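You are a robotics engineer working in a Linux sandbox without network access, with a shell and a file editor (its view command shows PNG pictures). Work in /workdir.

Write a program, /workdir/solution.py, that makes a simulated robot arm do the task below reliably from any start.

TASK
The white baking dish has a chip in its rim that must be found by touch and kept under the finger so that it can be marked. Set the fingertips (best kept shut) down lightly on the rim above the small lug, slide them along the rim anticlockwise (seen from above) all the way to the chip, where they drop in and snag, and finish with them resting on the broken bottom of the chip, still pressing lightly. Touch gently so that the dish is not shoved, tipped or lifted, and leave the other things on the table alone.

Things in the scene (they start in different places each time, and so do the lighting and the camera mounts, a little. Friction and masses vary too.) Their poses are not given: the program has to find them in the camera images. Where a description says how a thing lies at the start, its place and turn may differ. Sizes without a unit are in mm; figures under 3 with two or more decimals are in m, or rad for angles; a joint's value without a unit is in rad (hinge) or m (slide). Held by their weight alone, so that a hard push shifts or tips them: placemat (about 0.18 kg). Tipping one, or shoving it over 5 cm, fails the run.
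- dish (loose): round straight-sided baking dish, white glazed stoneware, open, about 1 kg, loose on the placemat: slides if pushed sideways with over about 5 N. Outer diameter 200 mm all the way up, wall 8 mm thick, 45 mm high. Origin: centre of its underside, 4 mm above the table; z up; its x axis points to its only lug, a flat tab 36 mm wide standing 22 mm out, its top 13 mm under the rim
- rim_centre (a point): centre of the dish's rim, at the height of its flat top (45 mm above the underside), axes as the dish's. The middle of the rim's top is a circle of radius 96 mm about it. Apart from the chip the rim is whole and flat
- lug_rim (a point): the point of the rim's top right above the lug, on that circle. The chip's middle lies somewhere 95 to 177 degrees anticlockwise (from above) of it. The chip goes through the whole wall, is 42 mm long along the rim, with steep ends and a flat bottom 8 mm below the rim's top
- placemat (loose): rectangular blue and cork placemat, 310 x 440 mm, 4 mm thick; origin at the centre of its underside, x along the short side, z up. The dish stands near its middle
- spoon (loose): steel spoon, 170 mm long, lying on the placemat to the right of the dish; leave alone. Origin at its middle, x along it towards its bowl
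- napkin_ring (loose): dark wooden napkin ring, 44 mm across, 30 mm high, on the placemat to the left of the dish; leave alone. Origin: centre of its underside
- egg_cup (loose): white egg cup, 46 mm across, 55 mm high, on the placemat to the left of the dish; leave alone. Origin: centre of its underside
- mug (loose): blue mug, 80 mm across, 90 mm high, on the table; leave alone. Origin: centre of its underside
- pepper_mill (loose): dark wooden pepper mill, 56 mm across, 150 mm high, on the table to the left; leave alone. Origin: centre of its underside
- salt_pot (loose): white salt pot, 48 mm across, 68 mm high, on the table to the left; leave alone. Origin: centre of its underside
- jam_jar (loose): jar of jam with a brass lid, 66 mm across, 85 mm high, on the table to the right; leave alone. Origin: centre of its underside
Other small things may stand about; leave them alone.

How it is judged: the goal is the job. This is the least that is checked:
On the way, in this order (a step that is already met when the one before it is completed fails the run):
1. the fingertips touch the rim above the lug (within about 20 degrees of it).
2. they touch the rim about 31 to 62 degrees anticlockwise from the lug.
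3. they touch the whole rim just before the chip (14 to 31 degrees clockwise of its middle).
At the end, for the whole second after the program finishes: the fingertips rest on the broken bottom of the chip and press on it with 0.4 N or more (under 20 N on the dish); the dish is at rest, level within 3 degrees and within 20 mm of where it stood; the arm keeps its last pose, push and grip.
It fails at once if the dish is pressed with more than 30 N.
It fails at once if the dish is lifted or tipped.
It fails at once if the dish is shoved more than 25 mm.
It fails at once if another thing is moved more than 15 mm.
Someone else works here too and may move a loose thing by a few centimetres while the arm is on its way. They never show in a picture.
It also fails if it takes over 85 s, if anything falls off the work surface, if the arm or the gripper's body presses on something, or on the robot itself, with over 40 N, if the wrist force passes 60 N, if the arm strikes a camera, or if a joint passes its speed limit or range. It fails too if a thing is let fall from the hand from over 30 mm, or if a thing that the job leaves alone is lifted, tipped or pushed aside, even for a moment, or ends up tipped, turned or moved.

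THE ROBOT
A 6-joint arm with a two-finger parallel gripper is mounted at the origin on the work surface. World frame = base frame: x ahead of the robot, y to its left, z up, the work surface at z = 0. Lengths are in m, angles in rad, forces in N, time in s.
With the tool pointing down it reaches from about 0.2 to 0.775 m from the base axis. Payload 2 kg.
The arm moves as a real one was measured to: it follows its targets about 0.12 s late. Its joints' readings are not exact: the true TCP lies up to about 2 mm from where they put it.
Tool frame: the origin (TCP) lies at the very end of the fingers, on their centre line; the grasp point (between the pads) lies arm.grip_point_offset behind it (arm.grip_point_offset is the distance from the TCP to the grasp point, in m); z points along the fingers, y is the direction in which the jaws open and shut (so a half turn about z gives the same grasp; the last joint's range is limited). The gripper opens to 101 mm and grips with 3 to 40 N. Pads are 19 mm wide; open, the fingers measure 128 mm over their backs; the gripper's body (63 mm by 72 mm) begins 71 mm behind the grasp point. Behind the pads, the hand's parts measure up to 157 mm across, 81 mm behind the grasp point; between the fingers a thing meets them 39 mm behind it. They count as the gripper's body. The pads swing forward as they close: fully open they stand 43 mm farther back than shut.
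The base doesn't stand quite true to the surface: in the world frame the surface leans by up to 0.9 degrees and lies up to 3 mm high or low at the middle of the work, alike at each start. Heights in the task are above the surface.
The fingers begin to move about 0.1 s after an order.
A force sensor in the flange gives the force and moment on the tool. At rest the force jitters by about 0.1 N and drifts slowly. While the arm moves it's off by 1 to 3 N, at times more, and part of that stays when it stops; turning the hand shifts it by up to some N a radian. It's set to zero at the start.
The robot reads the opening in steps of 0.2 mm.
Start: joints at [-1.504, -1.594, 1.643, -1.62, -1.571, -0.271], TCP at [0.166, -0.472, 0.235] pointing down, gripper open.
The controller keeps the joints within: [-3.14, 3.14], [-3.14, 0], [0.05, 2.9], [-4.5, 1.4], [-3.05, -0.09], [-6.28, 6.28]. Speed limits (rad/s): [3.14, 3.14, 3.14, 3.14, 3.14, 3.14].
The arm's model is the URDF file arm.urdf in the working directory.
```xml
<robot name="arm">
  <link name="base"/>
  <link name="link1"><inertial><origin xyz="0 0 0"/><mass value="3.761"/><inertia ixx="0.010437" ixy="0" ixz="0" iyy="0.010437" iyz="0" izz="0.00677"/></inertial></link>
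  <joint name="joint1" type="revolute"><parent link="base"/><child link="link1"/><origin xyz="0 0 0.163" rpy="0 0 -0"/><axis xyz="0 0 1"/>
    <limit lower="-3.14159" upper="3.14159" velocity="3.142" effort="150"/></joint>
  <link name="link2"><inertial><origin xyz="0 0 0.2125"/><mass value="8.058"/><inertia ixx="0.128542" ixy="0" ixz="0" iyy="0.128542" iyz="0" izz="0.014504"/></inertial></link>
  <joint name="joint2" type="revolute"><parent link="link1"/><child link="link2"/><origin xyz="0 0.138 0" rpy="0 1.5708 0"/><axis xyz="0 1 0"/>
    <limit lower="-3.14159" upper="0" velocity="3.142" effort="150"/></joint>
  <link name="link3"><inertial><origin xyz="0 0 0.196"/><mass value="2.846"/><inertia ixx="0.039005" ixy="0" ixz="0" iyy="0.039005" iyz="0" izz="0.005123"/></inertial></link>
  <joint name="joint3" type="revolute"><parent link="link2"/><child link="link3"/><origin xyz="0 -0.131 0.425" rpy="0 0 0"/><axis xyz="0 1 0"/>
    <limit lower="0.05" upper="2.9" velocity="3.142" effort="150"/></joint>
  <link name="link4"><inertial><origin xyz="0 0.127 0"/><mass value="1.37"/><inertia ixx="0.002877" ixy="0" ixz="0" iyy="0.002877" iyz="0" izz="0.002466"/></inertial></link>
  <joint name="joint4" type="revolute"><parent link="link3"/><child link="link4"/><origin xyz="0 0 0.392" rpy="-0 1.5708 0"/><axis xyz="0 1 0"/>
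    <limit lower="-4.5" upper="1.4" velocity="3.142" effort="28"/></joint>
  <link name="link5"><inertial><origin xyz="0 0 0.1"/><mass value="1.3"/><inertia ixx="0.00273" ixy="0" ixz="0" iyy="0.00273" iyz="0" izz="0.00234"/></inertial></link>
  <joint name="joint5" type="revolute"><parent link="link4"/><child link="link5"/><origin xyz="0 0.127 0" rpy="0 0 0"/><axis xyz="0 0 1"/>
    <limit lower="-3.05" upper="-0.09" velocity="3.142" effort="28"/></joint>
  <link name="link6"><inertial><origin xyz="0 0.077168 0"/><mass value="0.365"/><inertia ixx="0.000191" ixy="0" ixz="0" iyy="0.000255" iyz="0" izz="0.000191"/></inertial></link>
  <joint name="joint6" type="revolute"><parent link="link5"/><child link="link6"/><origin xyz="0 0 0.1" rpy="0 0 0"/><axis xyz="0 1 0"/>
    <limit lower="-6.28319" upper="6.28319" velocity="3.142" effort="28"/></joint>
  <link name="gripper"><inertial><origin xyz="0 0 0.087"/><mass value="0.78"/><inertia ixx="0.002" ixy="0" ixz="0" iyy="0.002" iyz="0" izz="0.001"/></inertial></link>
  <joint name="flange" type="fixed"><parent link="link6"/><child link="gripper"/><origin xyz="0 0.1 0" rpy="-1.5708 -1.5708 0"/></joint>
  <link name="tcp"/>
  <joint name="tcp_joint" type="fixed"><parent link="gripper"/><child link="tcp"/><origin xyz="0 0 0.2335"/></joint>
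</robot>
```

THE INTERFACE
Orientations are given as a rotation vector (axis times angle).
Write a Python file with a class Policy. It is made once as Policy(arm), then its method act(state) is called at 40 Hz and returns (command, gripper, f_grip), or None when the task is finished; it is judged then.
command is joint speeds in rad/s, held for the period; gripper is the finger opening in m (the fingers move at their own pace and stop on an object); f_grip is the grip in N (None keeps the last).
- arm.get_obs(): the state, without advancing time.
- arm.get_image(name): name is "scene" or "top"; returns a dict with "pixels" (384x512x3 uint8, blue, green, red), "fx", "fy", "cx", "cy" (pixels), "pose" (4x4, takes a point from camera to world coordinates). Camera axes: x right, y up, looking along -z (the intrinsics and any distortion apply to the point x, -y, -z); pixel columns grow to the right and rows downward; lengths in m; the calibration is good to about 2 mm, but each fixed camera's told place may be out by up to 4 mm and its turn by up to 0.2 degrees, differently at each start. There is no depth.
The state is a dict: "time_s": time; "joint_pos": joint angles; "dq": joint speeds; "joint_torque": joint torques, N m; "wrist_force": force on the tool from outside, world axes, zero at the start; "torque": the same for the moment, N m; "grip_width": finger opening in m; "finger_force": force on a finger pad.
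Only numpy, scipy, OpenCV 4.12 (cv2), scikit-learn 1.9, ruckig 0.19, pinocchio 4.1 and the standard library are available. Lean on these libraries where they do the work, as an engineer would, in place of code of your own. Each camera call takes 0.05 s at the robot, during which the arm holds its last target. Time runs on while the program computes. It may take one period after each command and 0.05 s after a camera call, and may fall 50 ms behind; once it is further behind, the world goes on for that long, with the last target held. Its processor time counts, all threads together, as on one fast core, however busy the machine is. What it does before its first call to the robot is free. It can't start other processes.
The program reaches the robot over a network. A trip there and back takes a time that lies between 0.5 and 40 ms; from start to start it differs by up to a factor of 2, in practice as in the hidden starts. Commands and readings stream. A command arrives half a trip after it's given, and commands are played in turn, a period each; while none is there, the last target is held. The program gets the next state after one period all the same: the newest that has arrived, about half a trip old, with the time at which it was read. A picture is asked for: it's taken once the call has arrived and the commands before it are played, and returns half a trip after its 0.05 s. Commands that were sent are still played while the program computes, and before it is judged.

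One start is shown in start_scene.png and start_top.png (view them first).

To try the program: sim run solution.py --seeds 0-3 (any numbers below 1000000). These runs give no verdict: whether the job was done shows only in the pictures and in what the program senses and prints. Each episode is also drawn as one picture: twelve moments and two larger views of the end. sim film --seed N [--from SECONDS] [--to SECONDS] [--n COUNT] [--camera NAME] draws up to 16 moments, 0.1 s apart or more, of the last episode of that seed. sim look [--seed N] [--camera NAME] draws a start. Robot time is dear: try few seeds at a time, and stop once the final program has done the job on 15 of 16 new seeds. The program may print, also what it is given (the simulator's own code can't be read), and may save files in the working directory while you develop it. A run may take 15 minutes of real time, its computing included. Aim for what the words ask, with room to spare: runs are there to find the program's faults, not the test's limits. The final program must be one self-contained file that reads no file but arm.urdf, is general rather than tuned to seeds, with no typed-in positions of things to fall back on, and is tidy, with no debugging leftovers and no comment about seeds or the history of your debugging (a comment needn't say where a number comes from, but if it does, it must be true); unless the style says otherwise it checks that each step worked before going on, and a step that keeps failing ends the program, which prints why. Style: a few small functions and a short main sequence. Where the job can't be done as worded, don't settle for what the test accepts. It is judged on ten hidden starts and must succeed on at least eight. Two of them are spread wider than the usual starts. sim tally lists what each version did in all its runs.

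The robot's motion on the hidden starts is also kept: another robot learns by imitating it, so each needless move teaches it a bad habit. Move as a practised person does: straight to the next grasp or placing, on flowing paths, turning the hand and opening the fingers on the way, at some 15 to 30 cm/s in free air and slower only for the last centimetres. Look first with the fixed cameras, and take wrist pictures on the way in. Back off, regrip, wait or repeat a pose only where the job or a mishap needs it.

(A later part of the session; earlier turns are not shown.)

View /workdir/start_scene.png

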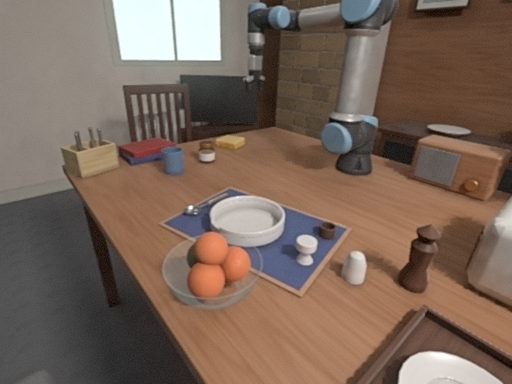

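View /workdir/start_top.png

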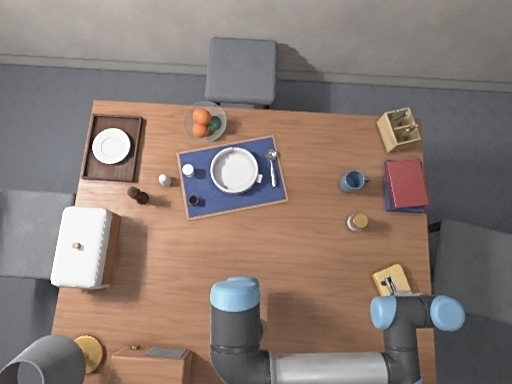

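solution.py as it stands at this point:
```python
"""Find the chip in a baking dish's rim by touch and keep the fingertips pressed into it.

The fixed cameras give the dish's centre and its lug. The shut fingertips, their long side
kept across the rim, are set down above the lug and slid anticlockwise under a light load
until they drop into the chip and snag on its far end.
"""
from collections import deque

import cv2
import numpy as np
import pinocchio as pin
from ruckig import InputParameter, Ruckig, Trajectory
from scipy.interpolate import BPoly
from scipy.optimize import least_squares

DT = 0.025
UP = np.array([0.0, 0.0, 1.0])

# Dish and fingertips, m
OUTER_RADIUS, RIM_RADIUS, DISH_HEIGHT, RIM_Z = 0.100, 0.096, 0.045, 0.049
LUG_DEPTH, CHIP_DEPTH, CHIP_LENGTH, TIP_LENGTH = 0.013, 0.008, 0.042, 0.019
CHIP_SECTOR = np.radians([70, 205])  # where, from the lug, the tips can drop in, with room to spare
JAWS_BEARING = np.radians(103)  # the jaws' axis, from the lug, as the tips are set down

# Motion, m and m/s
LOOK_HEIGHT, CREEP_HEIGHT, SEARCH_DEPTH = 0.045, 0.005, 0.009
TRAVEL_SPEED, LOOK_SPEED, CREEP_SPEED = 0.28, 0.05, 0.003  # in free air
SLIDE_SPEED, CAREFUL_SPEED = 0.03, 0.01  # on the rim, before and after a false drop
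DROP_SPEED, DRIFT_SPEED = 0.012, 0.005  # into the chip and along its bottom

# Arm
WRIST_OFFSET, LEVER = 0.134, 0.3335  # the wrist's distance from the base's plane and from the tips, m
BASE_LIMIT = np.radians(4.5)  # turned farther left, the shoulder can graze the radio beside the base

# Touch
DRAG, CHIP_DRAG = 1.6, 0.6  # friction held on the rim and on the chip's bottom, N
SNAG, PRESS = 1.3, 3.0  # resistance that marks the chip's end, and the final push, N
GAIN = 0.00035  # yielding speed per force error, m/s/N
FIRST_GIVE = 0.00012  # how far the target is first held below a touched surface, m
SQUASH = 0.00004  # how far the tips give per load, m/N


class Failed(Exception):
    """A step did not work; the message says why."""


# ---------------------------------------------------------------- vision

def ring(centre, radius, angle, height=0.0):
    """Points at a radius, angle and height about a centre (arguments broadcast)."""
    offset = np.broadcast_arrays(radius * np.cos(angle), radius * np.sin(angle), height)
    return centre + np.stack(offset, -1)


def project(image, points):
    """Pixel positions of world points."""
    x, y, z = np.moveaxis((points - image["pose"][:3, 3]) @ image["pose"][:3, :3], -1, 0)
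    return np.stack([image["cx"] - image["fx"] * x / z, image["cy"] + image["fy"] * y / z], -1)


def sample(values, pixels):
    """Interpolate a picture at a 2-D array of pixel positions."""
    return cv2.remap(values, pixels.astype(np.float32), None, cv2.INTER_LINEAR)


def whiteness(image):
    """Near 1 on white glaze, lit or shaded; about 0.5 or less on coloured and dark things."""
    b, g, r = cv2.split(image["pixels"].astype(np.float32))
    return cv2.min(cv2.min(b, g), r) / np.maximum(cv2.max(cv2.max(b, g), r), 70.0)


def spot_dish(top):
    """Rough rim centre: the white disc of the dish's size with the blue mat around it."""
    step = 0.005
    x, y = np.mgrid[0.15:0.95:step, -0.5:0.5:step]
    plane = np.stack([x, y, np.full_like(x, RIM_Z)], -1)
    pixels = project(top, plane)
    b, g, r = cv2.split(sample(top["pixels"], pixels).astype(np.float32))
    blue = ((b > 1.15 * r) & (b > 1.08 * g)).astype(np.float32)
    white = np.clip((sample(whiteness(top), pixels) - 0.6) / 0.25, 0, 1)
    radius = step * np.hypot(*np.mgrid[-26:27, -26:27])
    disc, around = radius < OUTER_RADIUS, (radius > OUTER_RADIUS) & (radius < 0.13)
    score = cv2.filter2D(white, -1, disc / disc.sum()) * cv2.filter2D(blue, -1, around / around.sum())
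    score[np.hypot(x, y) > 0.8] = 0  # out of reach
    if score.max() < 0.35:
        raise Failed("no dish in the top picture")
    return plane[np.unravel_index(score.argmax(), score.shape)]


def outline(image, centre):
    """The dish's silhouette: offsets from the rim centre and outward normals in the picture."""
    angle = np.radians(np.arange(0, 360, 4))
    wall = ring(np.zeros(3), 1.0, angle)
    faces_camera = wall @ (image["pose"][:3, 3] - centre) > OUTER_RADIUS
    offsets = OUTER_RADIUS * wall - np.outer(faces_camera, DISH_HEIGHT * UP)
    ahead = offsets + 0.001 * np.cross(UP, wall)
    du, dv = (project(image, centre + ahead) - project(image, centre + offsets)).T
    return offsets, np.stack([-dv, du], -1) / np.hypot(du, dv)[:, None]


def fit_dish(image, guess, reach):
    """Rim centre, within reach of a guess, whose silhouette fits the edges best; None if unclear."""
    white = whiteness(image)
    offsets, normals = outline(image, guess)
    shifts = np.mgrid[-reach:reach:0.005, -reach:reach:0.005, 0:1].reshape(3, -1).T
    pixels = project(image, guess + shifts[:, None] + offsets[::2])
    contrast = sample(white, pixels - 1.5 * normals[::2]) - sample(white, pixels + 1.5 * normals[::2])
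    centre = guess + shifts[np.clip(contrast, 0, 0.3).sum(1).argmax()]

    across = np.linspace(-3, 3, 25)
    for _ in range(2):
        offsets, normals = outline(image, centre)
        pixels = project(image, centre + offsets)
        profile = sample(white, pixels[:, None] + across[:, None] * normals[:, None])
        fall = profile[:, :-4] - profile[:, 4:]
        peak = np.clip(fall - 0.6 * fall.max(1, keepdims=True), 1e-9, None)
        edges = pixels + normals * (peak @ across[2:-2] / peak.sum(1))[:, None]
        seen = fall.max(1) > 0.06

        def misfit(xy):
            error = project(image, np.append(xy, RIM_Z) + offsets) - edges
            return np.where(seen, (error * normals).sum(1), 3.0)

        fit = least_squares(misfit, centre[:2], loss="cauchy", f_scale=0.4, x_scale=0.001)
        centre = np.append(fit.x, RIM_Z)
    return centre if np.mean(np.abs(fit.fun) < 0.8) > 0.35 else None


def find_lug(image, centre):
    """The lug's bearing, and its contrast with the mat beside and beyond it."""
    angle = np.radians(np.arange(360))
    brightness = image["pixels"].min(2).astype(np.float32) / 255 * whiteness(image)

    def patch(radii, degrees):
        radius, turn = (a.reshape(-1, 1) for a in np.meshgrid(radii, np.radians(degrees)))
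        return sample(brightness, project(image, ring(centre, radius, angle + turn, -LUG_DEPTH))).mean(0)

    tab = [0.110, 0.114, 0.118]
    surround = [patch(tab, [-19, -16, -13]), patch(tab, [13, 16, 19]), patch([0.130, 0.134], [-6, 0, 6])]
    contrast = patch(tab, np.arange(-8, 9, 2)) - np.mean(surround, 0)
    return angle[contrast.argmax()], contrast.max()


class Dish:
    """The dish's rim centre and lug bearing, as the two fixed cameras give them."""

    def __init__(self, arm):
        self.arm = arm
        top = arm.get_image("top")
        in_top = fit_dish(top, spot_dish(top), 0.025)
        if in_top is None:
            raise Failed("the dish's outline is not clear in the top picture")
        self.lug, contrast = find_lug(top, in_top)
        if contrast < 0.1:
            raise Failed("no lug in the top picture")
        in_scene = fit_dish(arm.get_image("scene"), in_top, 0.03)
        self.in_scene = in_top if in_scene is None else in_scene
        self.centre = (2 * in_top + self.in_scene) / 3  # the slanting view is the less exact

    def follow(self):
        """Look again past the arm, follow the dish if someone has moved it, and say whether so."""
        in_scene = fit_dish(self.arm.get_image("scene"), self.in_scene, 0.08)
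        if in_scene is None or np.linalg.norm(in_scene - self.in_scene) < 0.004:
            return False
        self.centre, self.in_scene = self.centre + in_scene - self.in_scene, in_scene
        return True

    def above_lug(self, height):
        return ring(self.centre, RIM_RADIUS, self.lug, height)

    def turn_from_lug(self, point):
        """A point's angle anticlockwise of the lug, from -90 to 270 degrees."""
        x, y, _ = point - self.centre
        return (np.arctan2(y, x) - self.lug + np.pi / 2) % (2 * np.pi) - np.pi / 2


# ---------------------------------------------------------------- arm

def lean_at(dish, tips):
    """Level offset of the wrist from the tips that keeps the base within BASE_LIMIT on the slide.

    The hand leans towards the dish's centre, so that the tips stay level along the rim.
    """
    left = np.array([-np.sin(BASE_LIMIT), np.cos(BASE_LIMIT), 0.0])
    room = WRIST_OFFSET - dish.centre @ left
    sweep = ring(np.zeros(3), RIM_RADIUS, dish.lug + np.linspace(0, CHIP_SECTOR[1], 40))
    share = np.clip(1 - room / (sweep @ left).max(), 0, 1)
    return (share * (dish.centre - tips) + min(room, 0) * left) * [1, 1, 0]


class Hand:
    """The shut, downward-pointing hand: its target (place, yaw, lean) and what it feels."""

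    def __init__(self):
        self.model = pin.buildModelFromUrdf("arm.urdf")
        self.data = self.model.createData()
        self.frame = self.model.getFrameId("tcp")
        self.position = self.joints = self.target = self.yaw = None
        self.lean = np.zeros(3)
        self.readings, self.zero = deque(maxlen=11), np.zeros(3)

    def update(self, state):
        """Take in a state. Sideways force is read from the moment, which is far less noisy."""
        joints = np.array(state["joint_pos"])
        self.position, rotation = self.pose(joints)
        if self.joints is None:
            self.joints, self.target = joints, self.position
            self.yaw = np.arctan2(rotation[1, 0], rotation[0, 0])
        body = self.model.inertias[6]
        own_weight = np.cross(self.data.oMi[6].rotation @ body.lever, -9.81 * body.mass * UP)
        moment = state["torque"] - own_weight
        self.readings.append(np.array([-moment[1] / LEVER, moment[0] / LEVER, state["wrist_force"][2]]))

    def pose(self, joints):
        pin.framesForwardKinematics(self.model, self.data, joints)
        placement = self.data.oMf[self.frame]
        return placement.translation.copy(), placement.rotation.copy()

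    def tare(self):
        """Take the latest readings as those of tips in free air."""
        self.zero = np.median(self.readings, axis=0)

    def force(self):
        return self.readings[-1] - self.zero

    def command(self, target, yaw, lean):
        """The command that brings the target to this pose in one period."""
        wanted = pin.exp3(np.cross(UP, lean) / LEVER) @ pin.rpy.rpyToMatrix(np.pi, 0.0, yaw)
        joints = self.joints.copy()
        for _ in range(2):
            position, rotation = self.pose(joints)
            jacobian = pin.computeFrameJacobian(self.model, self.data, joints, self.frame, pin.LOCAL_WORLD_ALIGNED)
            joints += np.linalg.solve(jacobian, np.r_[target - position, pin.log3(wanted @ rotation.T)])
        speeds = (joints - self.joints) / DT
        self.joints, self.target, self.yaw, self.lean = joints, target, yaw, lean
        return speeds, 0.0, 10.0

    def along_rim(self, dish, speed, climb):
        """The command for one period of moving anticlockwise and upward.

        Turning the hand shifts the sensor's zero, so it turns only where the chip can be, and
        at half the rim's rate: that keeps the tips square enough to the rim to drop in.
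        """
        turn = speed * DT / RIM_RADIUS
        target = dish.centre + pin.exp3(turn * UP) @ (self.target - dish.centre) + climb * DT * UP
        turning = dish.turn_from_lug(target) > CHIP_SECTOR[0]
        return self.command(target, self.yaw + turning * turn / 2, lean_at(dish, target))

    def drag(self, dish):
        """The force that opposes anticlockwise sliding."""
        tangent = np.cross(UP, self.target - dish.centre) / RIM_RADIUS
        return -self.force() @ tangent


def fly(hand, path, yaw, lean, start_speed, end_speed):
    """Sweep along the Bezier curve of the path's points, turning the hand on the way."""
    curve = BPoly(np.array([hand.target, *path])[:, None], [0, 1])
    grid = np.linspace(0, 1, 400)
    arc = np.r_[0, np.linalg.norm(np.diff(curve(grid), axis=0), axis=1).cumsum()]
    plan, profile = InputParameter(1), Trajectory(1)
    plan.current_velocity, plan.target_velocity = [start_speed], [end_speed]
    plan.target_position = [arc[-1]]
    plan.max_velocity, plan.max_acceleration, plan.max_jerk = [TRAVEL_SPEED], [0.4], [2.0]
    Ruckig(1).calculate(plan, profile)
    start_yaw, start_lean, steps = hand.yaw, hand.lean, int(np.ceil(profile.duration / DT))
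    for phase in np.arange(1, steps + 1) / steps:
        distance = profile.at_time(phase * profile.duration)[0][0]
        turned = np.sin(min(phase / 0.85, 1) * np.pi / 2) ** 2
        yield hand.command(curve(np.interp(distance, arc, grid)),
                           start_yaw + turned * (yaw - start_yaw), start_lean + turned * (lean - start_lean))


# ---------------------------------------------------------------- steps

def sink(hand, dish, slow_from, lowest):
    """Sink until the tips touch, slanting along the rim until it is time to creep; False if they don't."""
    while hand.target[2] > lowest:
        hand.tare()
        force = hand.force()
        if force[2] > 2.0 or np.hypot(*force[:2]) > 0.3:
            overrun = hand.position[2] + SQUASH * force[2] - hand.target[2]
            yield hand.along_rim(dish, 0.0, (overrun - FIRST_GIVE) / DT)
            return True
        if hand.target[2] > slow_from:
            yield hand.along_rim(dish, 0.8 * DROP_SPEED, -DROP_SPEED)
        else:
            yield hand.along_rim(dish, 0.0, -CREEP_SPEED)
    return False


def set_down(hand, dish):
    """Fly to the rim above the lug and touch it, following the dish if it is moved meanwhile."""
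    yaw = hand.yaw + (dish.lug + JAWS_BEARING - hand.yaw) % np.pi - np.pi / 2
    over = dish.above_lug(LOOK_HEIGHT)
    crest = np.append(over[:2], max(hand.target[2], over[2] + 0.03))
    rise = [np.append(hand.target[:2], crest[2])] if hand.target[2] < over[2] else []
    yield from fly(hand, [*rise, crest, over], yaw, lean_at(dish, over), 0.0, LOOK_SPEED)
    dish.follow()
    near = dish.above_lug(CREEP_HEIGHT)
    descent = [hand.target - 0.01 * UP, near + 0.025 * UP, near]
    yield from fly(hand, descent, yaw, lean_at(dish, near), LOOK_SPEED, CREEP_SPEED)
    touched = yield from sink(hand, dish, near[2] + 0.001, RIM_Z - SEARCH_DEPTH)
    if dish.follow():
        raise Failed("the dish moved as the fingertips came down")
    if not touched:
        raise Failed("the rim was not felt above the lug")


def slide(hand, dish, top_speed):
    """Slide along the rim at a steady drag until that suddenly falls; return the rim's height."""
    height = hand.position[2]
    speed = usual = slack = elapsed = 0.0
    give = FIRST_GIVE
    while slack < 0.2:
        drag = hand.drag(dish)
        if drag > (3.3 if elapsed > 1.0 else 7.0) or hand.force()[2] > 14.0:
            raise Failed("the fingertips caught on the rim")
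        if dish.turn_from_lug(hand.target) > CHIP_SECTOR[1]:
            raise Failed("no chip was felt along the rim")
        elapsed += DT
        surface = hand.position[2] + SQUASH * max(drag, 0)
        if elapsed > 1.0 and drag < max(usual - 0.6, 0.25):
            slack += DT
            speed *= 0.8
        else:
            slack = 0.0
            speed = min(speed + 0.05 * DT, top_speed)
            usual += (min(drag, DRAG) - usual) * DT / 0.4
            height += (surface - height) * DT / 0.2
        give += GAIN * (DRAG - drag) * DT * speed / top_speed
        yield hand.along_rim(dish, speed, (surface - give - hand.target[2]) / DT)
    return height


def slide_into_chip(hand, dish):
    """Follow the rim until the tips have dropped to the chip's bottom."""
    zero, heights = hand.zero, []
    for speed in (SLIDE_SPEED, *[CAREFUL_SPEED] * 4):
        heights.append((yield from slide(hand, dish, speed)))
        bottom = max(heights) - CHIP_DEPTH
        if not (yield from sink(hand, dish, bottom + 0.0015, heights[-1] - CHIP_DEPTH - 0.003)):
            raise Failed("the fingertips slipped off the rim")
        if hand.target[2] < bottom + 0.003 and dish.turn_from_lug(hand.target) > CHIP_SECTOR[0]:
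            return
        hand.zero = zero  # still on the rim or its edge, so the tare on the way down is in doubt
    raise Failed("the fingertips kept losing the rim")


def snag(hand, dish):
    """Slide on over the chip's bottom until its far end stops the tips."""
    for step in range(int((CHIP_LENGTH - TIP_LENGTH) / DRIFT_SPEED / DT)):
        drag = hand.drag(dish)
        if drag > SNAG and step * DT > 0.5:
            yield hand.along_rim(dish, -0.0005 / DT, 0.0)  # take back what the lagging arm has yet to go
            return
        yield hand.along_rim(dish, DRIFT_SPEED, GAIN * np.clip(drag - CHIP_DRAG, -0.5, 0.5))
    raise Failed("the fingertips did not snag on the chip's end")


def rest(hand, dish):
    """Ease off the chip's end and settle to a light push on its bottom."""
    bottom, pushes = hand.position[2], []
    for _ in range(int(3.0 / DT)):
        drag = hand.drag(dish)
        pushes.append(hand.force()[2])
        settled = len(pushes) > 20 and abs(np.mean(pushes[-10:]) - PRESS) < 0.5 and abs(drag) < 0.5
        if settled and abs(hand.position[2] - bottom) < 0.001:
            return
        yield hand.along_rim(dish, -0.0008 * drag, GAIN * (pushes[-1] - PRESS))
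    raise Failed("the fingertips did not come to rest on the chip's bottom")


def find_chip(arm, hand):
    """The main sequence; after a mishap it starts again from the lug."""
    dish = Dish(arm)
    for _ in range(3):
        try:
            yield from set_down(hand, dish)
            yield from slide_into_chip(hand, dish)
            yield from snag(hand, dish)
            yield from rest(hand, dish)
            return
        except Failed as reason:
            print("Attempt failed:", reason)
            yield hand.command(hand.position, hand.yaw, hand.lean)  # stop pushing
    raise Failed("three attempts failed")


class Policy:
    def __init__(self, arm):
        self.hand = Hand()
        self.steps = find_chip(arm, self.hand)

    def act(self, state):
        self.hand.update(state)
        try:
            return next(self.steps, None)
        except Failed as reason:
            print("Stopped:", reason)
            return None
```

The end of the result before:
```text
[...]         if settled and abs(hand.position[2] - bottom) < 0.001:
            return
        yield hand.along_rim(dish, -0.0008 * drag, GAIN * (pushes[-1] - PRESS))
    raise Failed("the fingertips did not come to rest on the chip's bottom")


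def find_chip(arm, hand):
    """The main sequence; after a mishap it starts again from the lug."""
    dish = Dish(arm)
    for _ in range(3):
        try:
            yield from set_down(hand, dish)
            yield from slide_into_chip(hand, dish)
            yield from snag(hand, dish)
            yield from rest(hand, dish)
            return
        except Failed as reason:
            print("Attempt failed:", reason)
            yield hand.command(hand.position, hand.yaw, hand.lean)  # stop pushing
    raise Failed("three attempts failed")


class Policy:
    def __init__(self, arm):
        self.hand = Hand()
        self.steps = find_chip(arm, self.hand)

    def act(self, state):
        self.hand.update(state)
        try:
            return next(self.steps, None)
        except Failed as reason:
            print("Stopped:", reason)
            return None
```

```bash
cd /workdir; python3 - <<'E'
s=open('solution.py').read()
def rep(a,b):
    global s
    assert a in s,a
    s=s.replace(a,b)
rep('''The shut fingertips, their long side
kept across the rim, are set down above the lug and slid anticlockwise under a light load
until they drop into the chip and snag on its far end.''','''The shut fingertips are set down above
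the lug and slid anticlockwise under a light load until they drop into the chip and snag on its
far end; there they settle to a light push on its bottom.''')
rep("about 0.5 or less on coloured and dark things.","well below that on the mat and the table.")
rep("WRIST_OFFSET, LEVER = 0.134, 0.3335  # the wrist's distance from the base's plane and from the tips, m","WRIST_OFFSET = 0.134  # how far left of the base's heading the wrist stands, m\nLEVER = 0.3335  # from the wrist, about which the moment is read, to the tips, m")
rep('''"""Sink until the tips touch, slanting along the rim until it is time to creep; False if they don't."""''','''"""Sink, slanting along the rim and then creeping straight down; say whether the tips touched."""''')
rep('''    height = hand.position[2]
    speed = usual = slack = elapsed = 0.0
    give = FIRST_GIVE
''','''    height, give = hand.position[2], FIRST_GIVE
    usual = 0.0  # the drag of late
    slack = 0.0  # how long the drag has stayed well below that
    speed = elapsed = 0.0
''')
rep('''            jacobian = pin.computeFrameJacobian(self.model, self.data, joints, self.frame, pin.LOCAL_WORLD_ALIGNED)''','''            jacobian = pin.computeFrameJacobian(self.model, self.data, joints, self.frame,
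                                                pin.LOCAL_WORLD_ALIGNED)''')
open('solution.py','w').write(s)
E
md5sum solution.py; sim run dev.py --seeds 300-305 | grep -v drawn | cut -c1-260; python3 chk.py 26 31
```

View /tmp/z.png

```text
ec655f94ac06cc68ee79f97b9a1a41c3  solution.py
seed 300: ran (20.16 s, 0.06 s of it while the program computed)
  peaks (forces smoothed over 0.04 s; joint_speed as a share of its limit): {'wrist_N': 5.15, 'joint_speed': 0.3}
  printed:
    t 0.0 dish ([493.0, -22.2], 71)
    data/r028.pkl [(0.0, 'set_down/fly'), (4.24, 'set_down/sink'), (6.64, 'slide_into_chip/slide'), (14.56, 'slide_into_chip/sink'), (15.68, 'snag'), (17.88, 'rest'), (18.51, '')]
seed 301: ran (16.84 s)
  peaks (forces smoothed over 0.04 s; joint_speed as a share of its limit): {'wrist_N': 4.74, 'joint_speed': 0.55}
  printed:
    t 0.0 dish ([532.0, -158.5], 187)
    data/r026.pkl [(0.0, 'set_down/fly'), (3.37, 'set_down/sink'), (5.17, 'slide_into_chip/slide'), (10.88, 'slide_into_chip/sink'), (12.08, 'snag'), (14.43, 'rest'), (15.18, '')]
seed 302: ran (20.87 s)
  peaks (forces smoothed over 0.04 s; joint_speed as a share of its limit): {'wrist_N': 4.41, 'joint_speed': 0.24}
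  printed:
    t 0.0 dish ([471.8, 105.5], 291)
    data/r029.pkl [(0.0, 'set_down/fly'), (4.02, 'set_down/sink'), (6.14, 'slide_into_chip/slide'), (15.84, 'slide_into_chip/sink'), (16.84, 'snag'), (18.64, 'rest'), (19.19, '')]
seed 303: ran (18.98 s)
  peaks (forces smoothed over 0.04 s; joint_speed as a share of its limit): {'wrist_N': 5.34, 'joint_speed': 0.43}
  printed:
    t 0.0 dish ([525.8, 54.7], 20)
    data/r027.pkl [(0.0, 'set_down/fly'), (4.45, 'set_down/sink'), (7.22, 'slide_into_chip/slide'), (13.66, 'slide_into_chip/sink'), (14.63, 'snag'), (16.73, 'rest'), (17.31, '')]
seed 304: ran (19.64 s)
  peaks (forces smoothed over 0.04 s; joint_speed as a share of its limit): {'wrist_N': 4.1, 'joint_speed': 0.19}
  printed:
    t 0.0 dish ([616.9, 33.8], 307)
    data/r031.pkl [(0.0, 'set_down/fly'), (4.28, 'set_down/sink'), (7.08, 'slide_into_chip/slide'), (14.36, 'slide_into_chip/sink'), (15.31, 'snag'), (17.46, 'rest'), (17.96, '')]
seed 305: ran (18.07 s)
  peaks (forces smoothed over 0.04 s; joint_speed as a share of its limit): {'wrist_N': 5.3, 'joint_speed': 0.27}
  printed:
    t 0.0 dish ([491.6, 71.0], 129)
    data/r030.pkl [(0.0, 'set_down/fly'), (4.27, 'set_down/sink'), (6.39, 'slide_into_chip/slide'), (12.46, 'slide_into_chip/sink'), (13.61, 'snag'), (15.73, 'rest'), (16.41, '')]
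6 run
26 phases 7 drag 1.4-1.7 z0 49.0 depth 8.4 turn 103 play 10.7 endF 2.9 defl 0.26 q1max -36.3 shift [0.3, 0.2, 0.5]
27 phases 7 drag 0.8-1.7 z0 46.2 depth 7.5 turn 115 play 9.6 endF 2.2 defl 0.18 q1max 1.8 shift [0.2, 0.3, 0.1]
28 phases 7 drag 0.8-1.9 z0 47.2 depth 8.0 turn 142 play 10.0 endF 2.6 defl 0.16 q1max -7.0 shift [0.5, 0.5, 0.3]
29 phases 7 drag 1.1-1.7 z0 48.1 depth 7.6 turn 172 play 8.0 endF 2.2 defl 0.21 q1max 4.5 shift [0.2, 0.2, 0.2]
30 phases 7 drag 1.0-1.9 z0 48.1 depth 8.2 turn 108 play 9.6 endF 2.5 defl 0.17 q1max 1.5 shift [0.2, 0.2, 0.3]
31 phases 7 drag 0.7-1.7 z0 46.1 depth 7.6 turn 130 play 9.7 endF 2.6 defl 0.33 q1max -0.6 shift [0.1, 0.1, 0.3]
```

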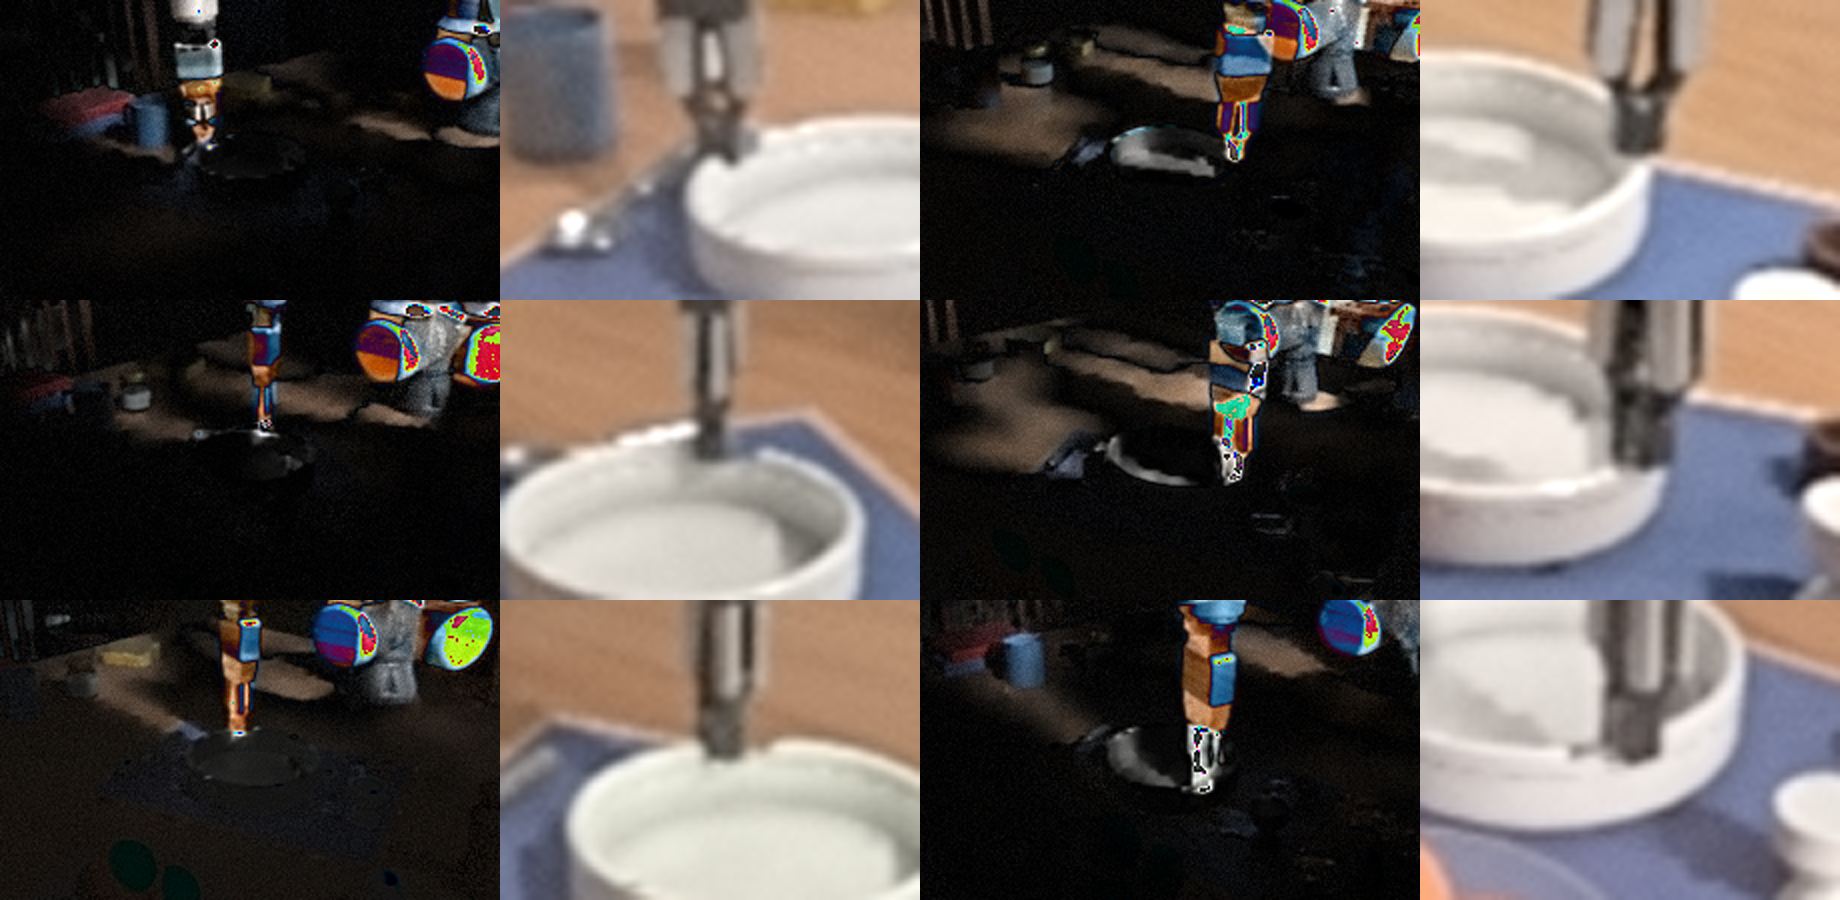

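```bash
cd /workdir; sim run dev.py --seeds 306-311 | grep -v drawn | cut -c1-260; python3 chk.py 32 37; sim run solution.py --seeds 312-315; md5sum solution.py
```

View /tmp/z.png

```text
seed 306: ran (18.54 s, 0.17 s of it while the program computed)
  peaks (forces smoothed over 0.04 s; joint_speed as a share of its limit): {'wrist_N': 4.71, 'joint_speed': 0.22}
  printed:
    t 0.0 dish ([608.9, 45.9], 101)
    data/r032.pkl [(0.0, 'set_down/fly'), (4.67, 'set_down/sink'), (7.38, 'slide_into_chip/slide'), (12.99, 'slide_into_chip/sink'), (14.07, 'snag'), (16.34, 'rest'), (16.89, '')]
seed 307: ran (18.44 s, 0.13 s of it while the program computed)
  peaks (forces smoothed over 0.04 s; joint_speed as a share of its limit): {'wrist_N': 4.92, 'joint_speed': 0.41}
  printed:
    t 0.0 dish ([525.0, 63.7], 219)
    data/r033.pkl [(0.0, 'set_down/fly'), (4.0, 'set_down/sink'), (6.05, 'slide_into_chip/slide'), (12.68, 'slide_into_chip/sink'), (13.86, 'snag'), (16.18, 'rest'), (16.78, '')]
seed 308: ran (21.4 s, 0.18 s of it while the program computed)
  peaks (forces smoothed over 0.04 s; joint_speed as a share of its limit): {'wrist_N': 3.76, 'joint_speed': 0.19}
  printed:
    t 0.0 dish ([601.8, -65.1], 340)
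    data/r034.pkl [(0.0, 'set_down/fly'), (4.35, 'set_down/sink'), (7.15, 'slide_into_chip/slide'), (16.47, 'slide_into_chip/sink'), (17.39, 'snag'), (19.24, 'rest'), (19.74, '')]
seed 309: ran (21.6 s, 0.11 s of it while the program computed)
  peaks (forces smoothed over 0.04 s; joint_speed as a share of its limit): {'wrist_N': 3.72, 'joint_speed': 0.2}
  printed:
    t 0.0 dish ([600.1, -126.2], 162)
    data/r035.pkl [(0.0, 'set_down/fly'), (3.8, 'set_down/sink'), (5.92, 'slide_into_chip/slide'), (16.12, 'slide_into_chip/sink'), (17.24, 'snag'), (19.32, 'rest'), (19.94, '')]
seed 310: ran (19.92 s)
  peaks (forces smoothed over 0.04 s; joint_speed as a share of its limit): {'wrist_N': 6.16, 'joint_speed': 0.29}
  printed:
    t 0.0 dish ([467.8, 68.5], 84)
    data/r036.pkl [(0.0, 'set_down/fly'), (4.42, 'set_down/sink'), (6.74, 'slide_into_chip/slide'), (14.12, 'slide_into_chip/sink'), (15.27, 'snag'), (17.59, 'rest'), (18.24, '')]
seed 311: ran (18.74 s)
  peaks (forces smoothed over 0.04 s; joint_speed as a share of its limit): {'wrist_N': 3.44, 'joint_speed': 0.22}
  printed:
    t 0.0 dish ([558.8, 111.6], 284)
    data/r037.pkl [(0.0, 'set_down/fly'), (4.19, 'set_down/sink'), (6.64, 'slide_into_chip/slide'), (13.29, 'slide_into_chip/sink'), (14.37, 'snag'), (16.57, 'rest'), (17.07, '')]
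6 run
32 phases 7 drag 0.6-1.9 z0 46.4 depth 8.0 turn 101 play 10.4 endF 2.9 defl 0.21 q1max 0.6 shift [0.5, 0.9, 0.6]
33 phases 7 drag 1.4-1.7 z0 48.3 depth 8.3 turn 119 play 10.6 endF 2.8 defl 0.26 q1max -9.9 shift [0.3, 0.4, 0.5]
34 phases 7 drag 0.7-1.8 z0 46.1 depth 7.5 turn 166 play 8.3 endF 3.0 defl 0.18 q1max -9.8 shift [0.4, 0.5, 0.2]
35 phases 7 drag 1.3-1.7 z0 48.1 depth 8.3 turn 182 play 9.3 endF 2.9 defl 0.35 q1max -23.3 shift [0.1, 0.2, 0.4]
36 phases 7 drag 0.9-1.9 z0 47.5 depth 8.1 turn 132 play 10.6 endF 3.0 defl 0.15 q1max 3.7 shift [0.4, 0.1, 0.4]
37 phases 7 drag 1.1-1.6 z0 47.1 depth 8.0 turn 119 play 9.9 endF 3.1 defl 0.26 q1max 2.2 shift [0.0, 0.2, 0.2]
seed 312: ran (21.62 s, 0.2 s of it while the program computed)
  peaks (forces smoothed over 0.04 s; joint_speed as a share of its limit): {'wrist_N': 5.82, 'joint_speed': 0.26}
seed 313: ran (17.33 s, 0.22 s of it while the program computed)
  peaks (forces smoothed over 0.04 s; joint_speed as a share of its limit): {'wrist_N': 3.99, 'joint_speed': 0.48}
seed 314: ran (21.12 s, 0.26 s of it while the program computed)
  peaks (forces smoothed over 0.04 s; joint_speed as a share of its limit): {'wrist_N': 4.55, 'joint_speed': 0.22}
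seed 315: ran (19.82 s, 0.15 s of it while the program computed)
  peaks (forces smoothed over 0.04 s; joint_speed as a share of its limit): {'wrist_N': 4.23, 'joint_speed': 0.46}
seed 312 drawn, picture: /workdir/pics/film_57_312.png
seed 313 drawn, picture: /workdir/pics/film_57_313.png
seed 314 drawn, picture: /workdir/pics/film_57_314.png
seed 315 drawn, picture: /workdir/pics/film_57_315.png
4 run
ec655f94ac06cc68ee79f97b9a1a41c3  solution.py
```

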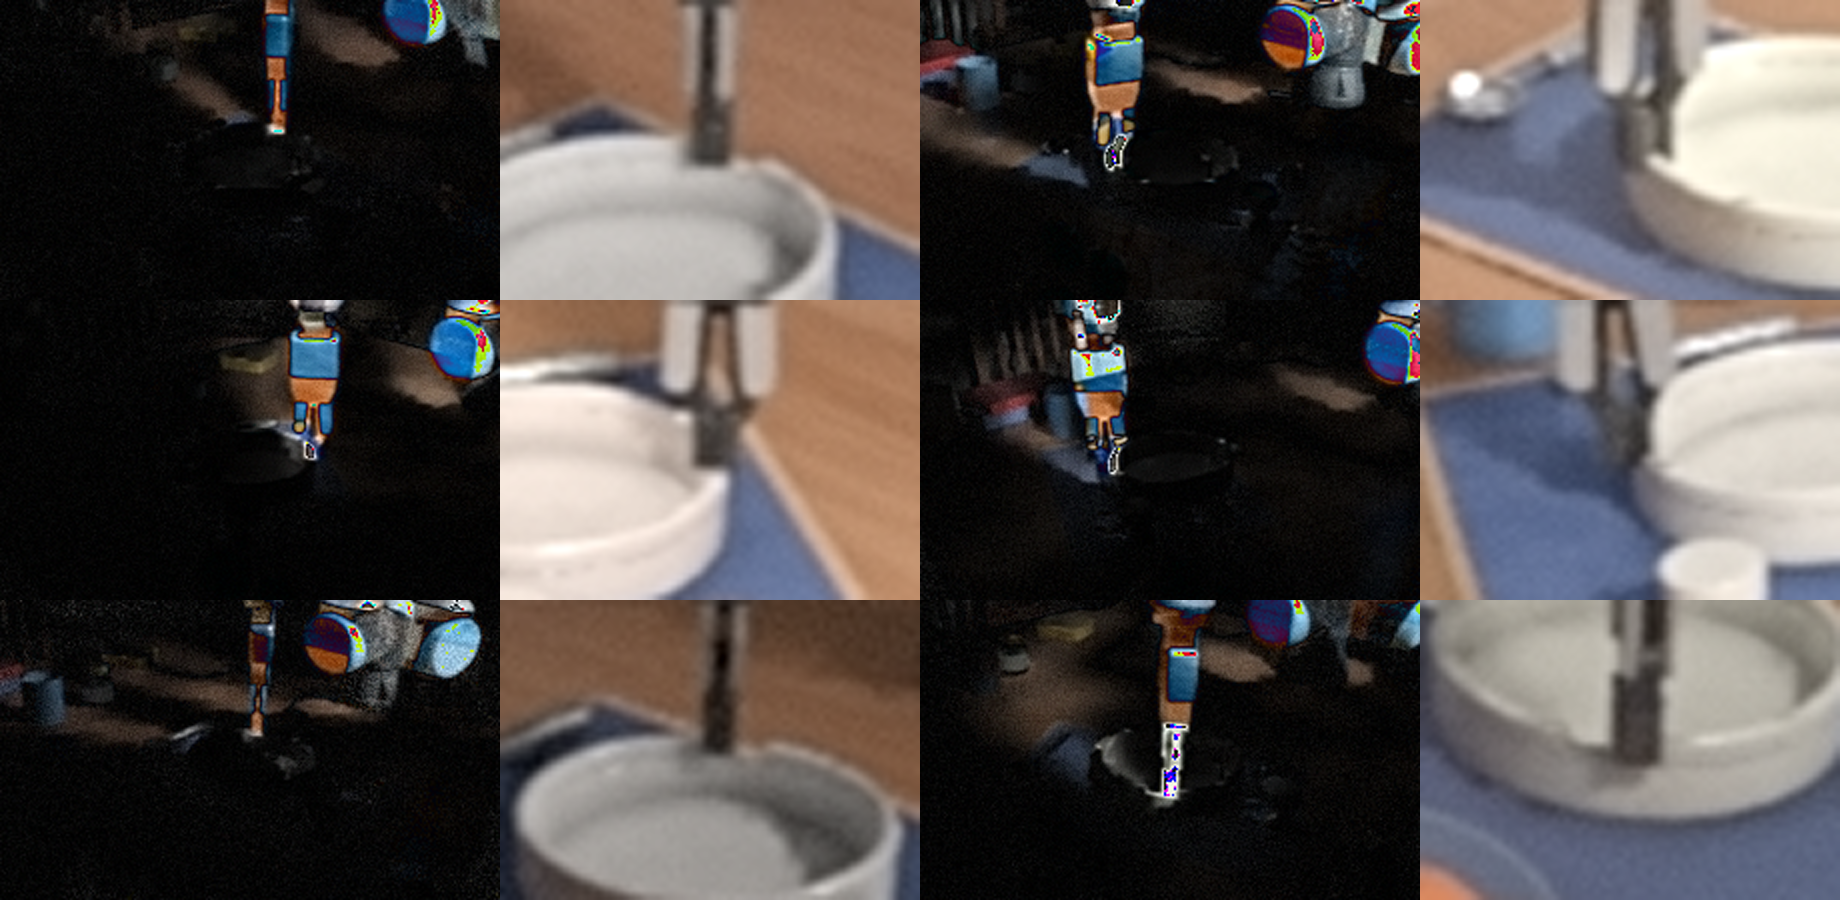

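```bash
cd /workdir; python3 -c "
import cv2,numpy as np
T=[cv2.resize(cv2.imread(f'pics/film_57_{s}.png')[830:1010,790:1030],None,fx=3.5,fy=3.5,interpolation=2) for s in range(312,316)]
cv2.imwrite('/tmp/z.png',np.vstack([np.hstack(T[:2]),np.hstack(T[2:])]))"
mkdir -p dev; mv chk.py dev.py exp?.py grab.py lean.py nudge_*.py plot.py show.py tk.py tv*.py vis.py looks.txt data dev/; rm -rf __pycache__; ls; sim tally | tail -30
```

View /tmp/z.png

```text
arm.urdf
dev
pics
solution.py
start_scene.png
start_top.png
version 1, grab.py: 12 runs, on seeds 0-11; peak wrist force 0 N, highest fall 0 mm, largest shift of a thing to be left alone 0 mm
version 2, exp1.py: 1 runs, on seeds 2; peak wrist force 10 N, highest fall 0 mm, largest shift of a thing to be left alone 0 mm
version 3, exp2.py: 1 runs, on seeds 6; peak wrist force 1 N, highest fall 0 mm, largest shift of a thing to be left alone 0 mm
version 4, dev.py: 9 runs, on seeds 2-8; peak wrist force 6 N, highest fall 0 mm, largest shift of a thing to be left alone 0 mm
version 5, dev.py: 4 runs, on seeds 0-1,6-7; peak wrist force 5 N, highest fall 0 mm, largest shift of a thing to be left alone 3 mm
version 6, dev.py: 20 runs, on seeds 1,8-10,100-103,300-311; peak wrist force 6 N, highest fall 0 mm, largest shift of a thing to be left alone 0 mm
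version 7, nudge_early.py: 1 runs, on seeds 11; peak wrist force 4 N, highest fall 0 mm, largest shift of a thing to be left alone 0 mm
version 8, nudge_late.py: 1 runs, on seeds 4; peak wrist force 5 N, highest fall 0 mm, largest shift of a thing to be left alone 0 mm
version 9, lean.py: 4 runs, on seeds 1,7-8; peak wrist force 7 N, highest fall 0 mm, largest shift of a thing to be left alone 22 mm
version 10, solution.py as it stands: 4 runs, on seeds 312-315; peak wrist force 6 N, highest fall 0 mm, largest shift of a thing to be left alone 0 mm
```

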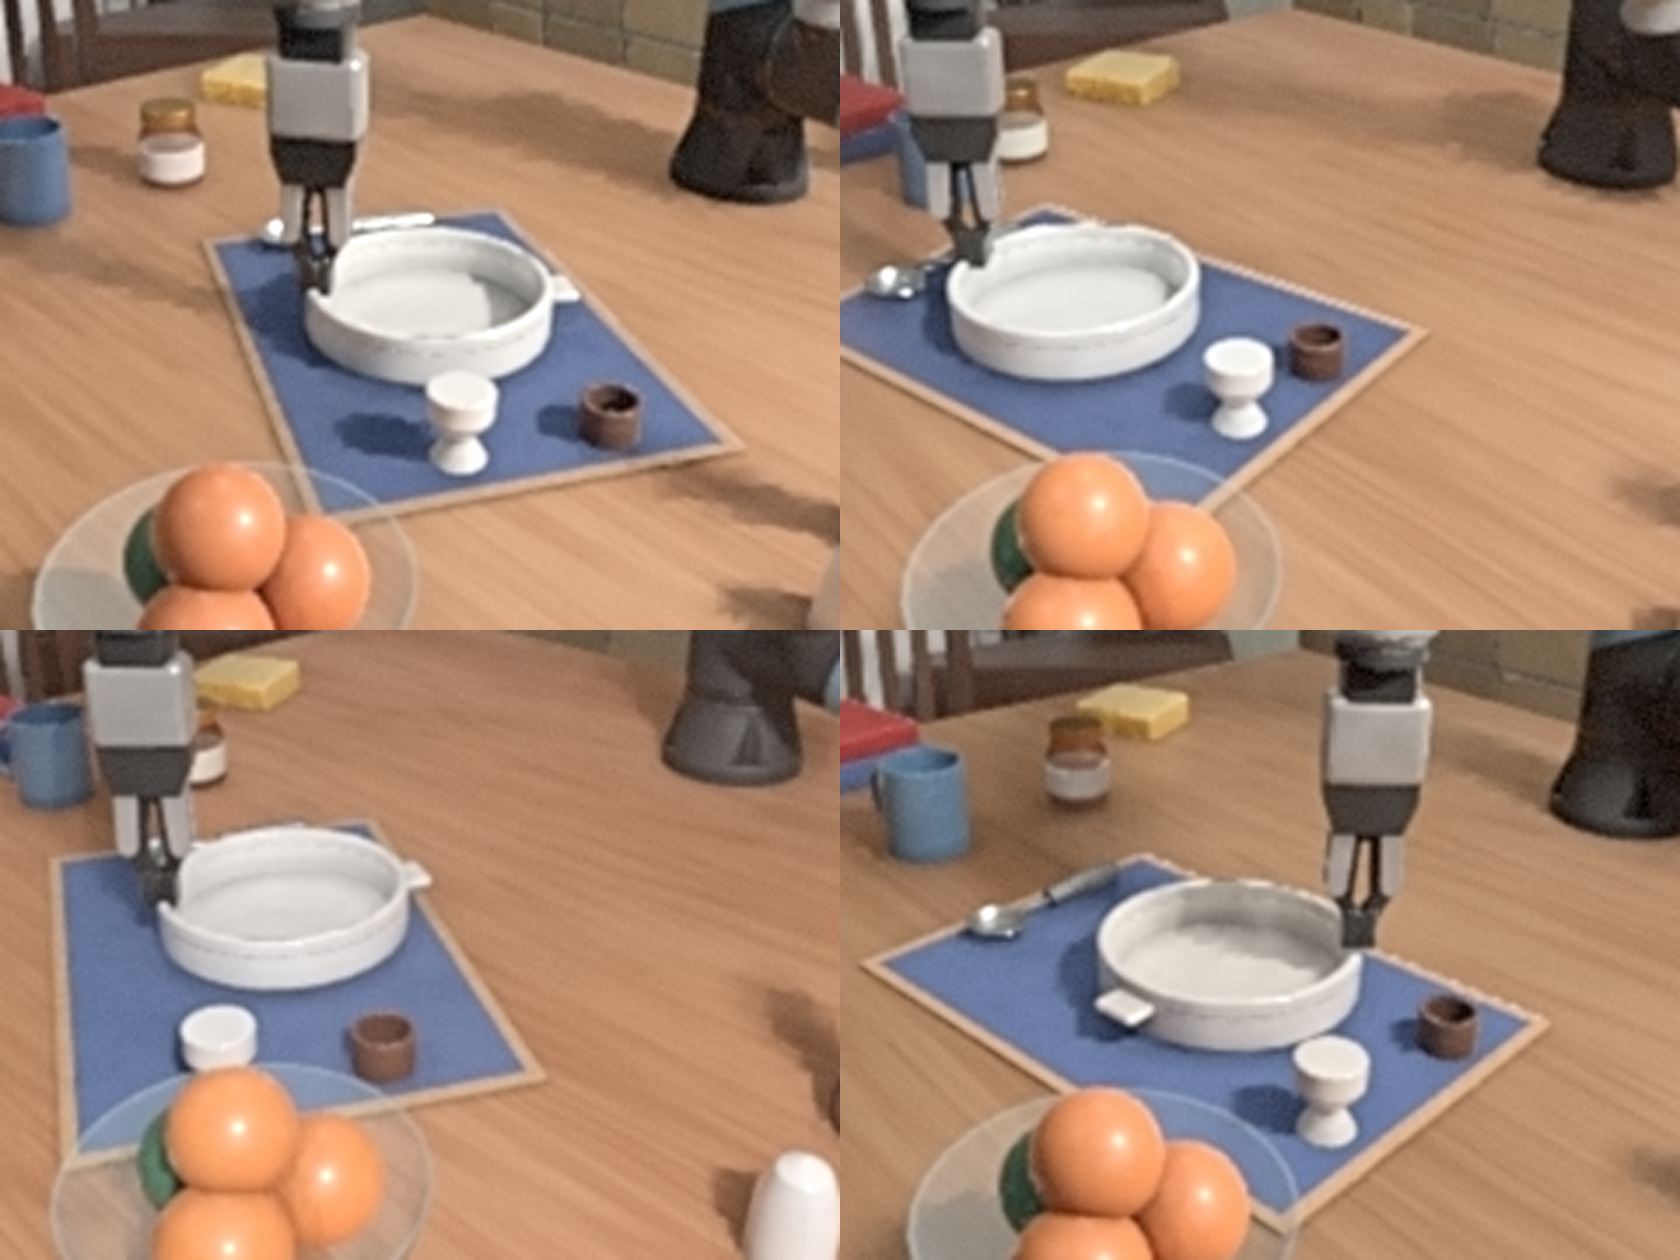

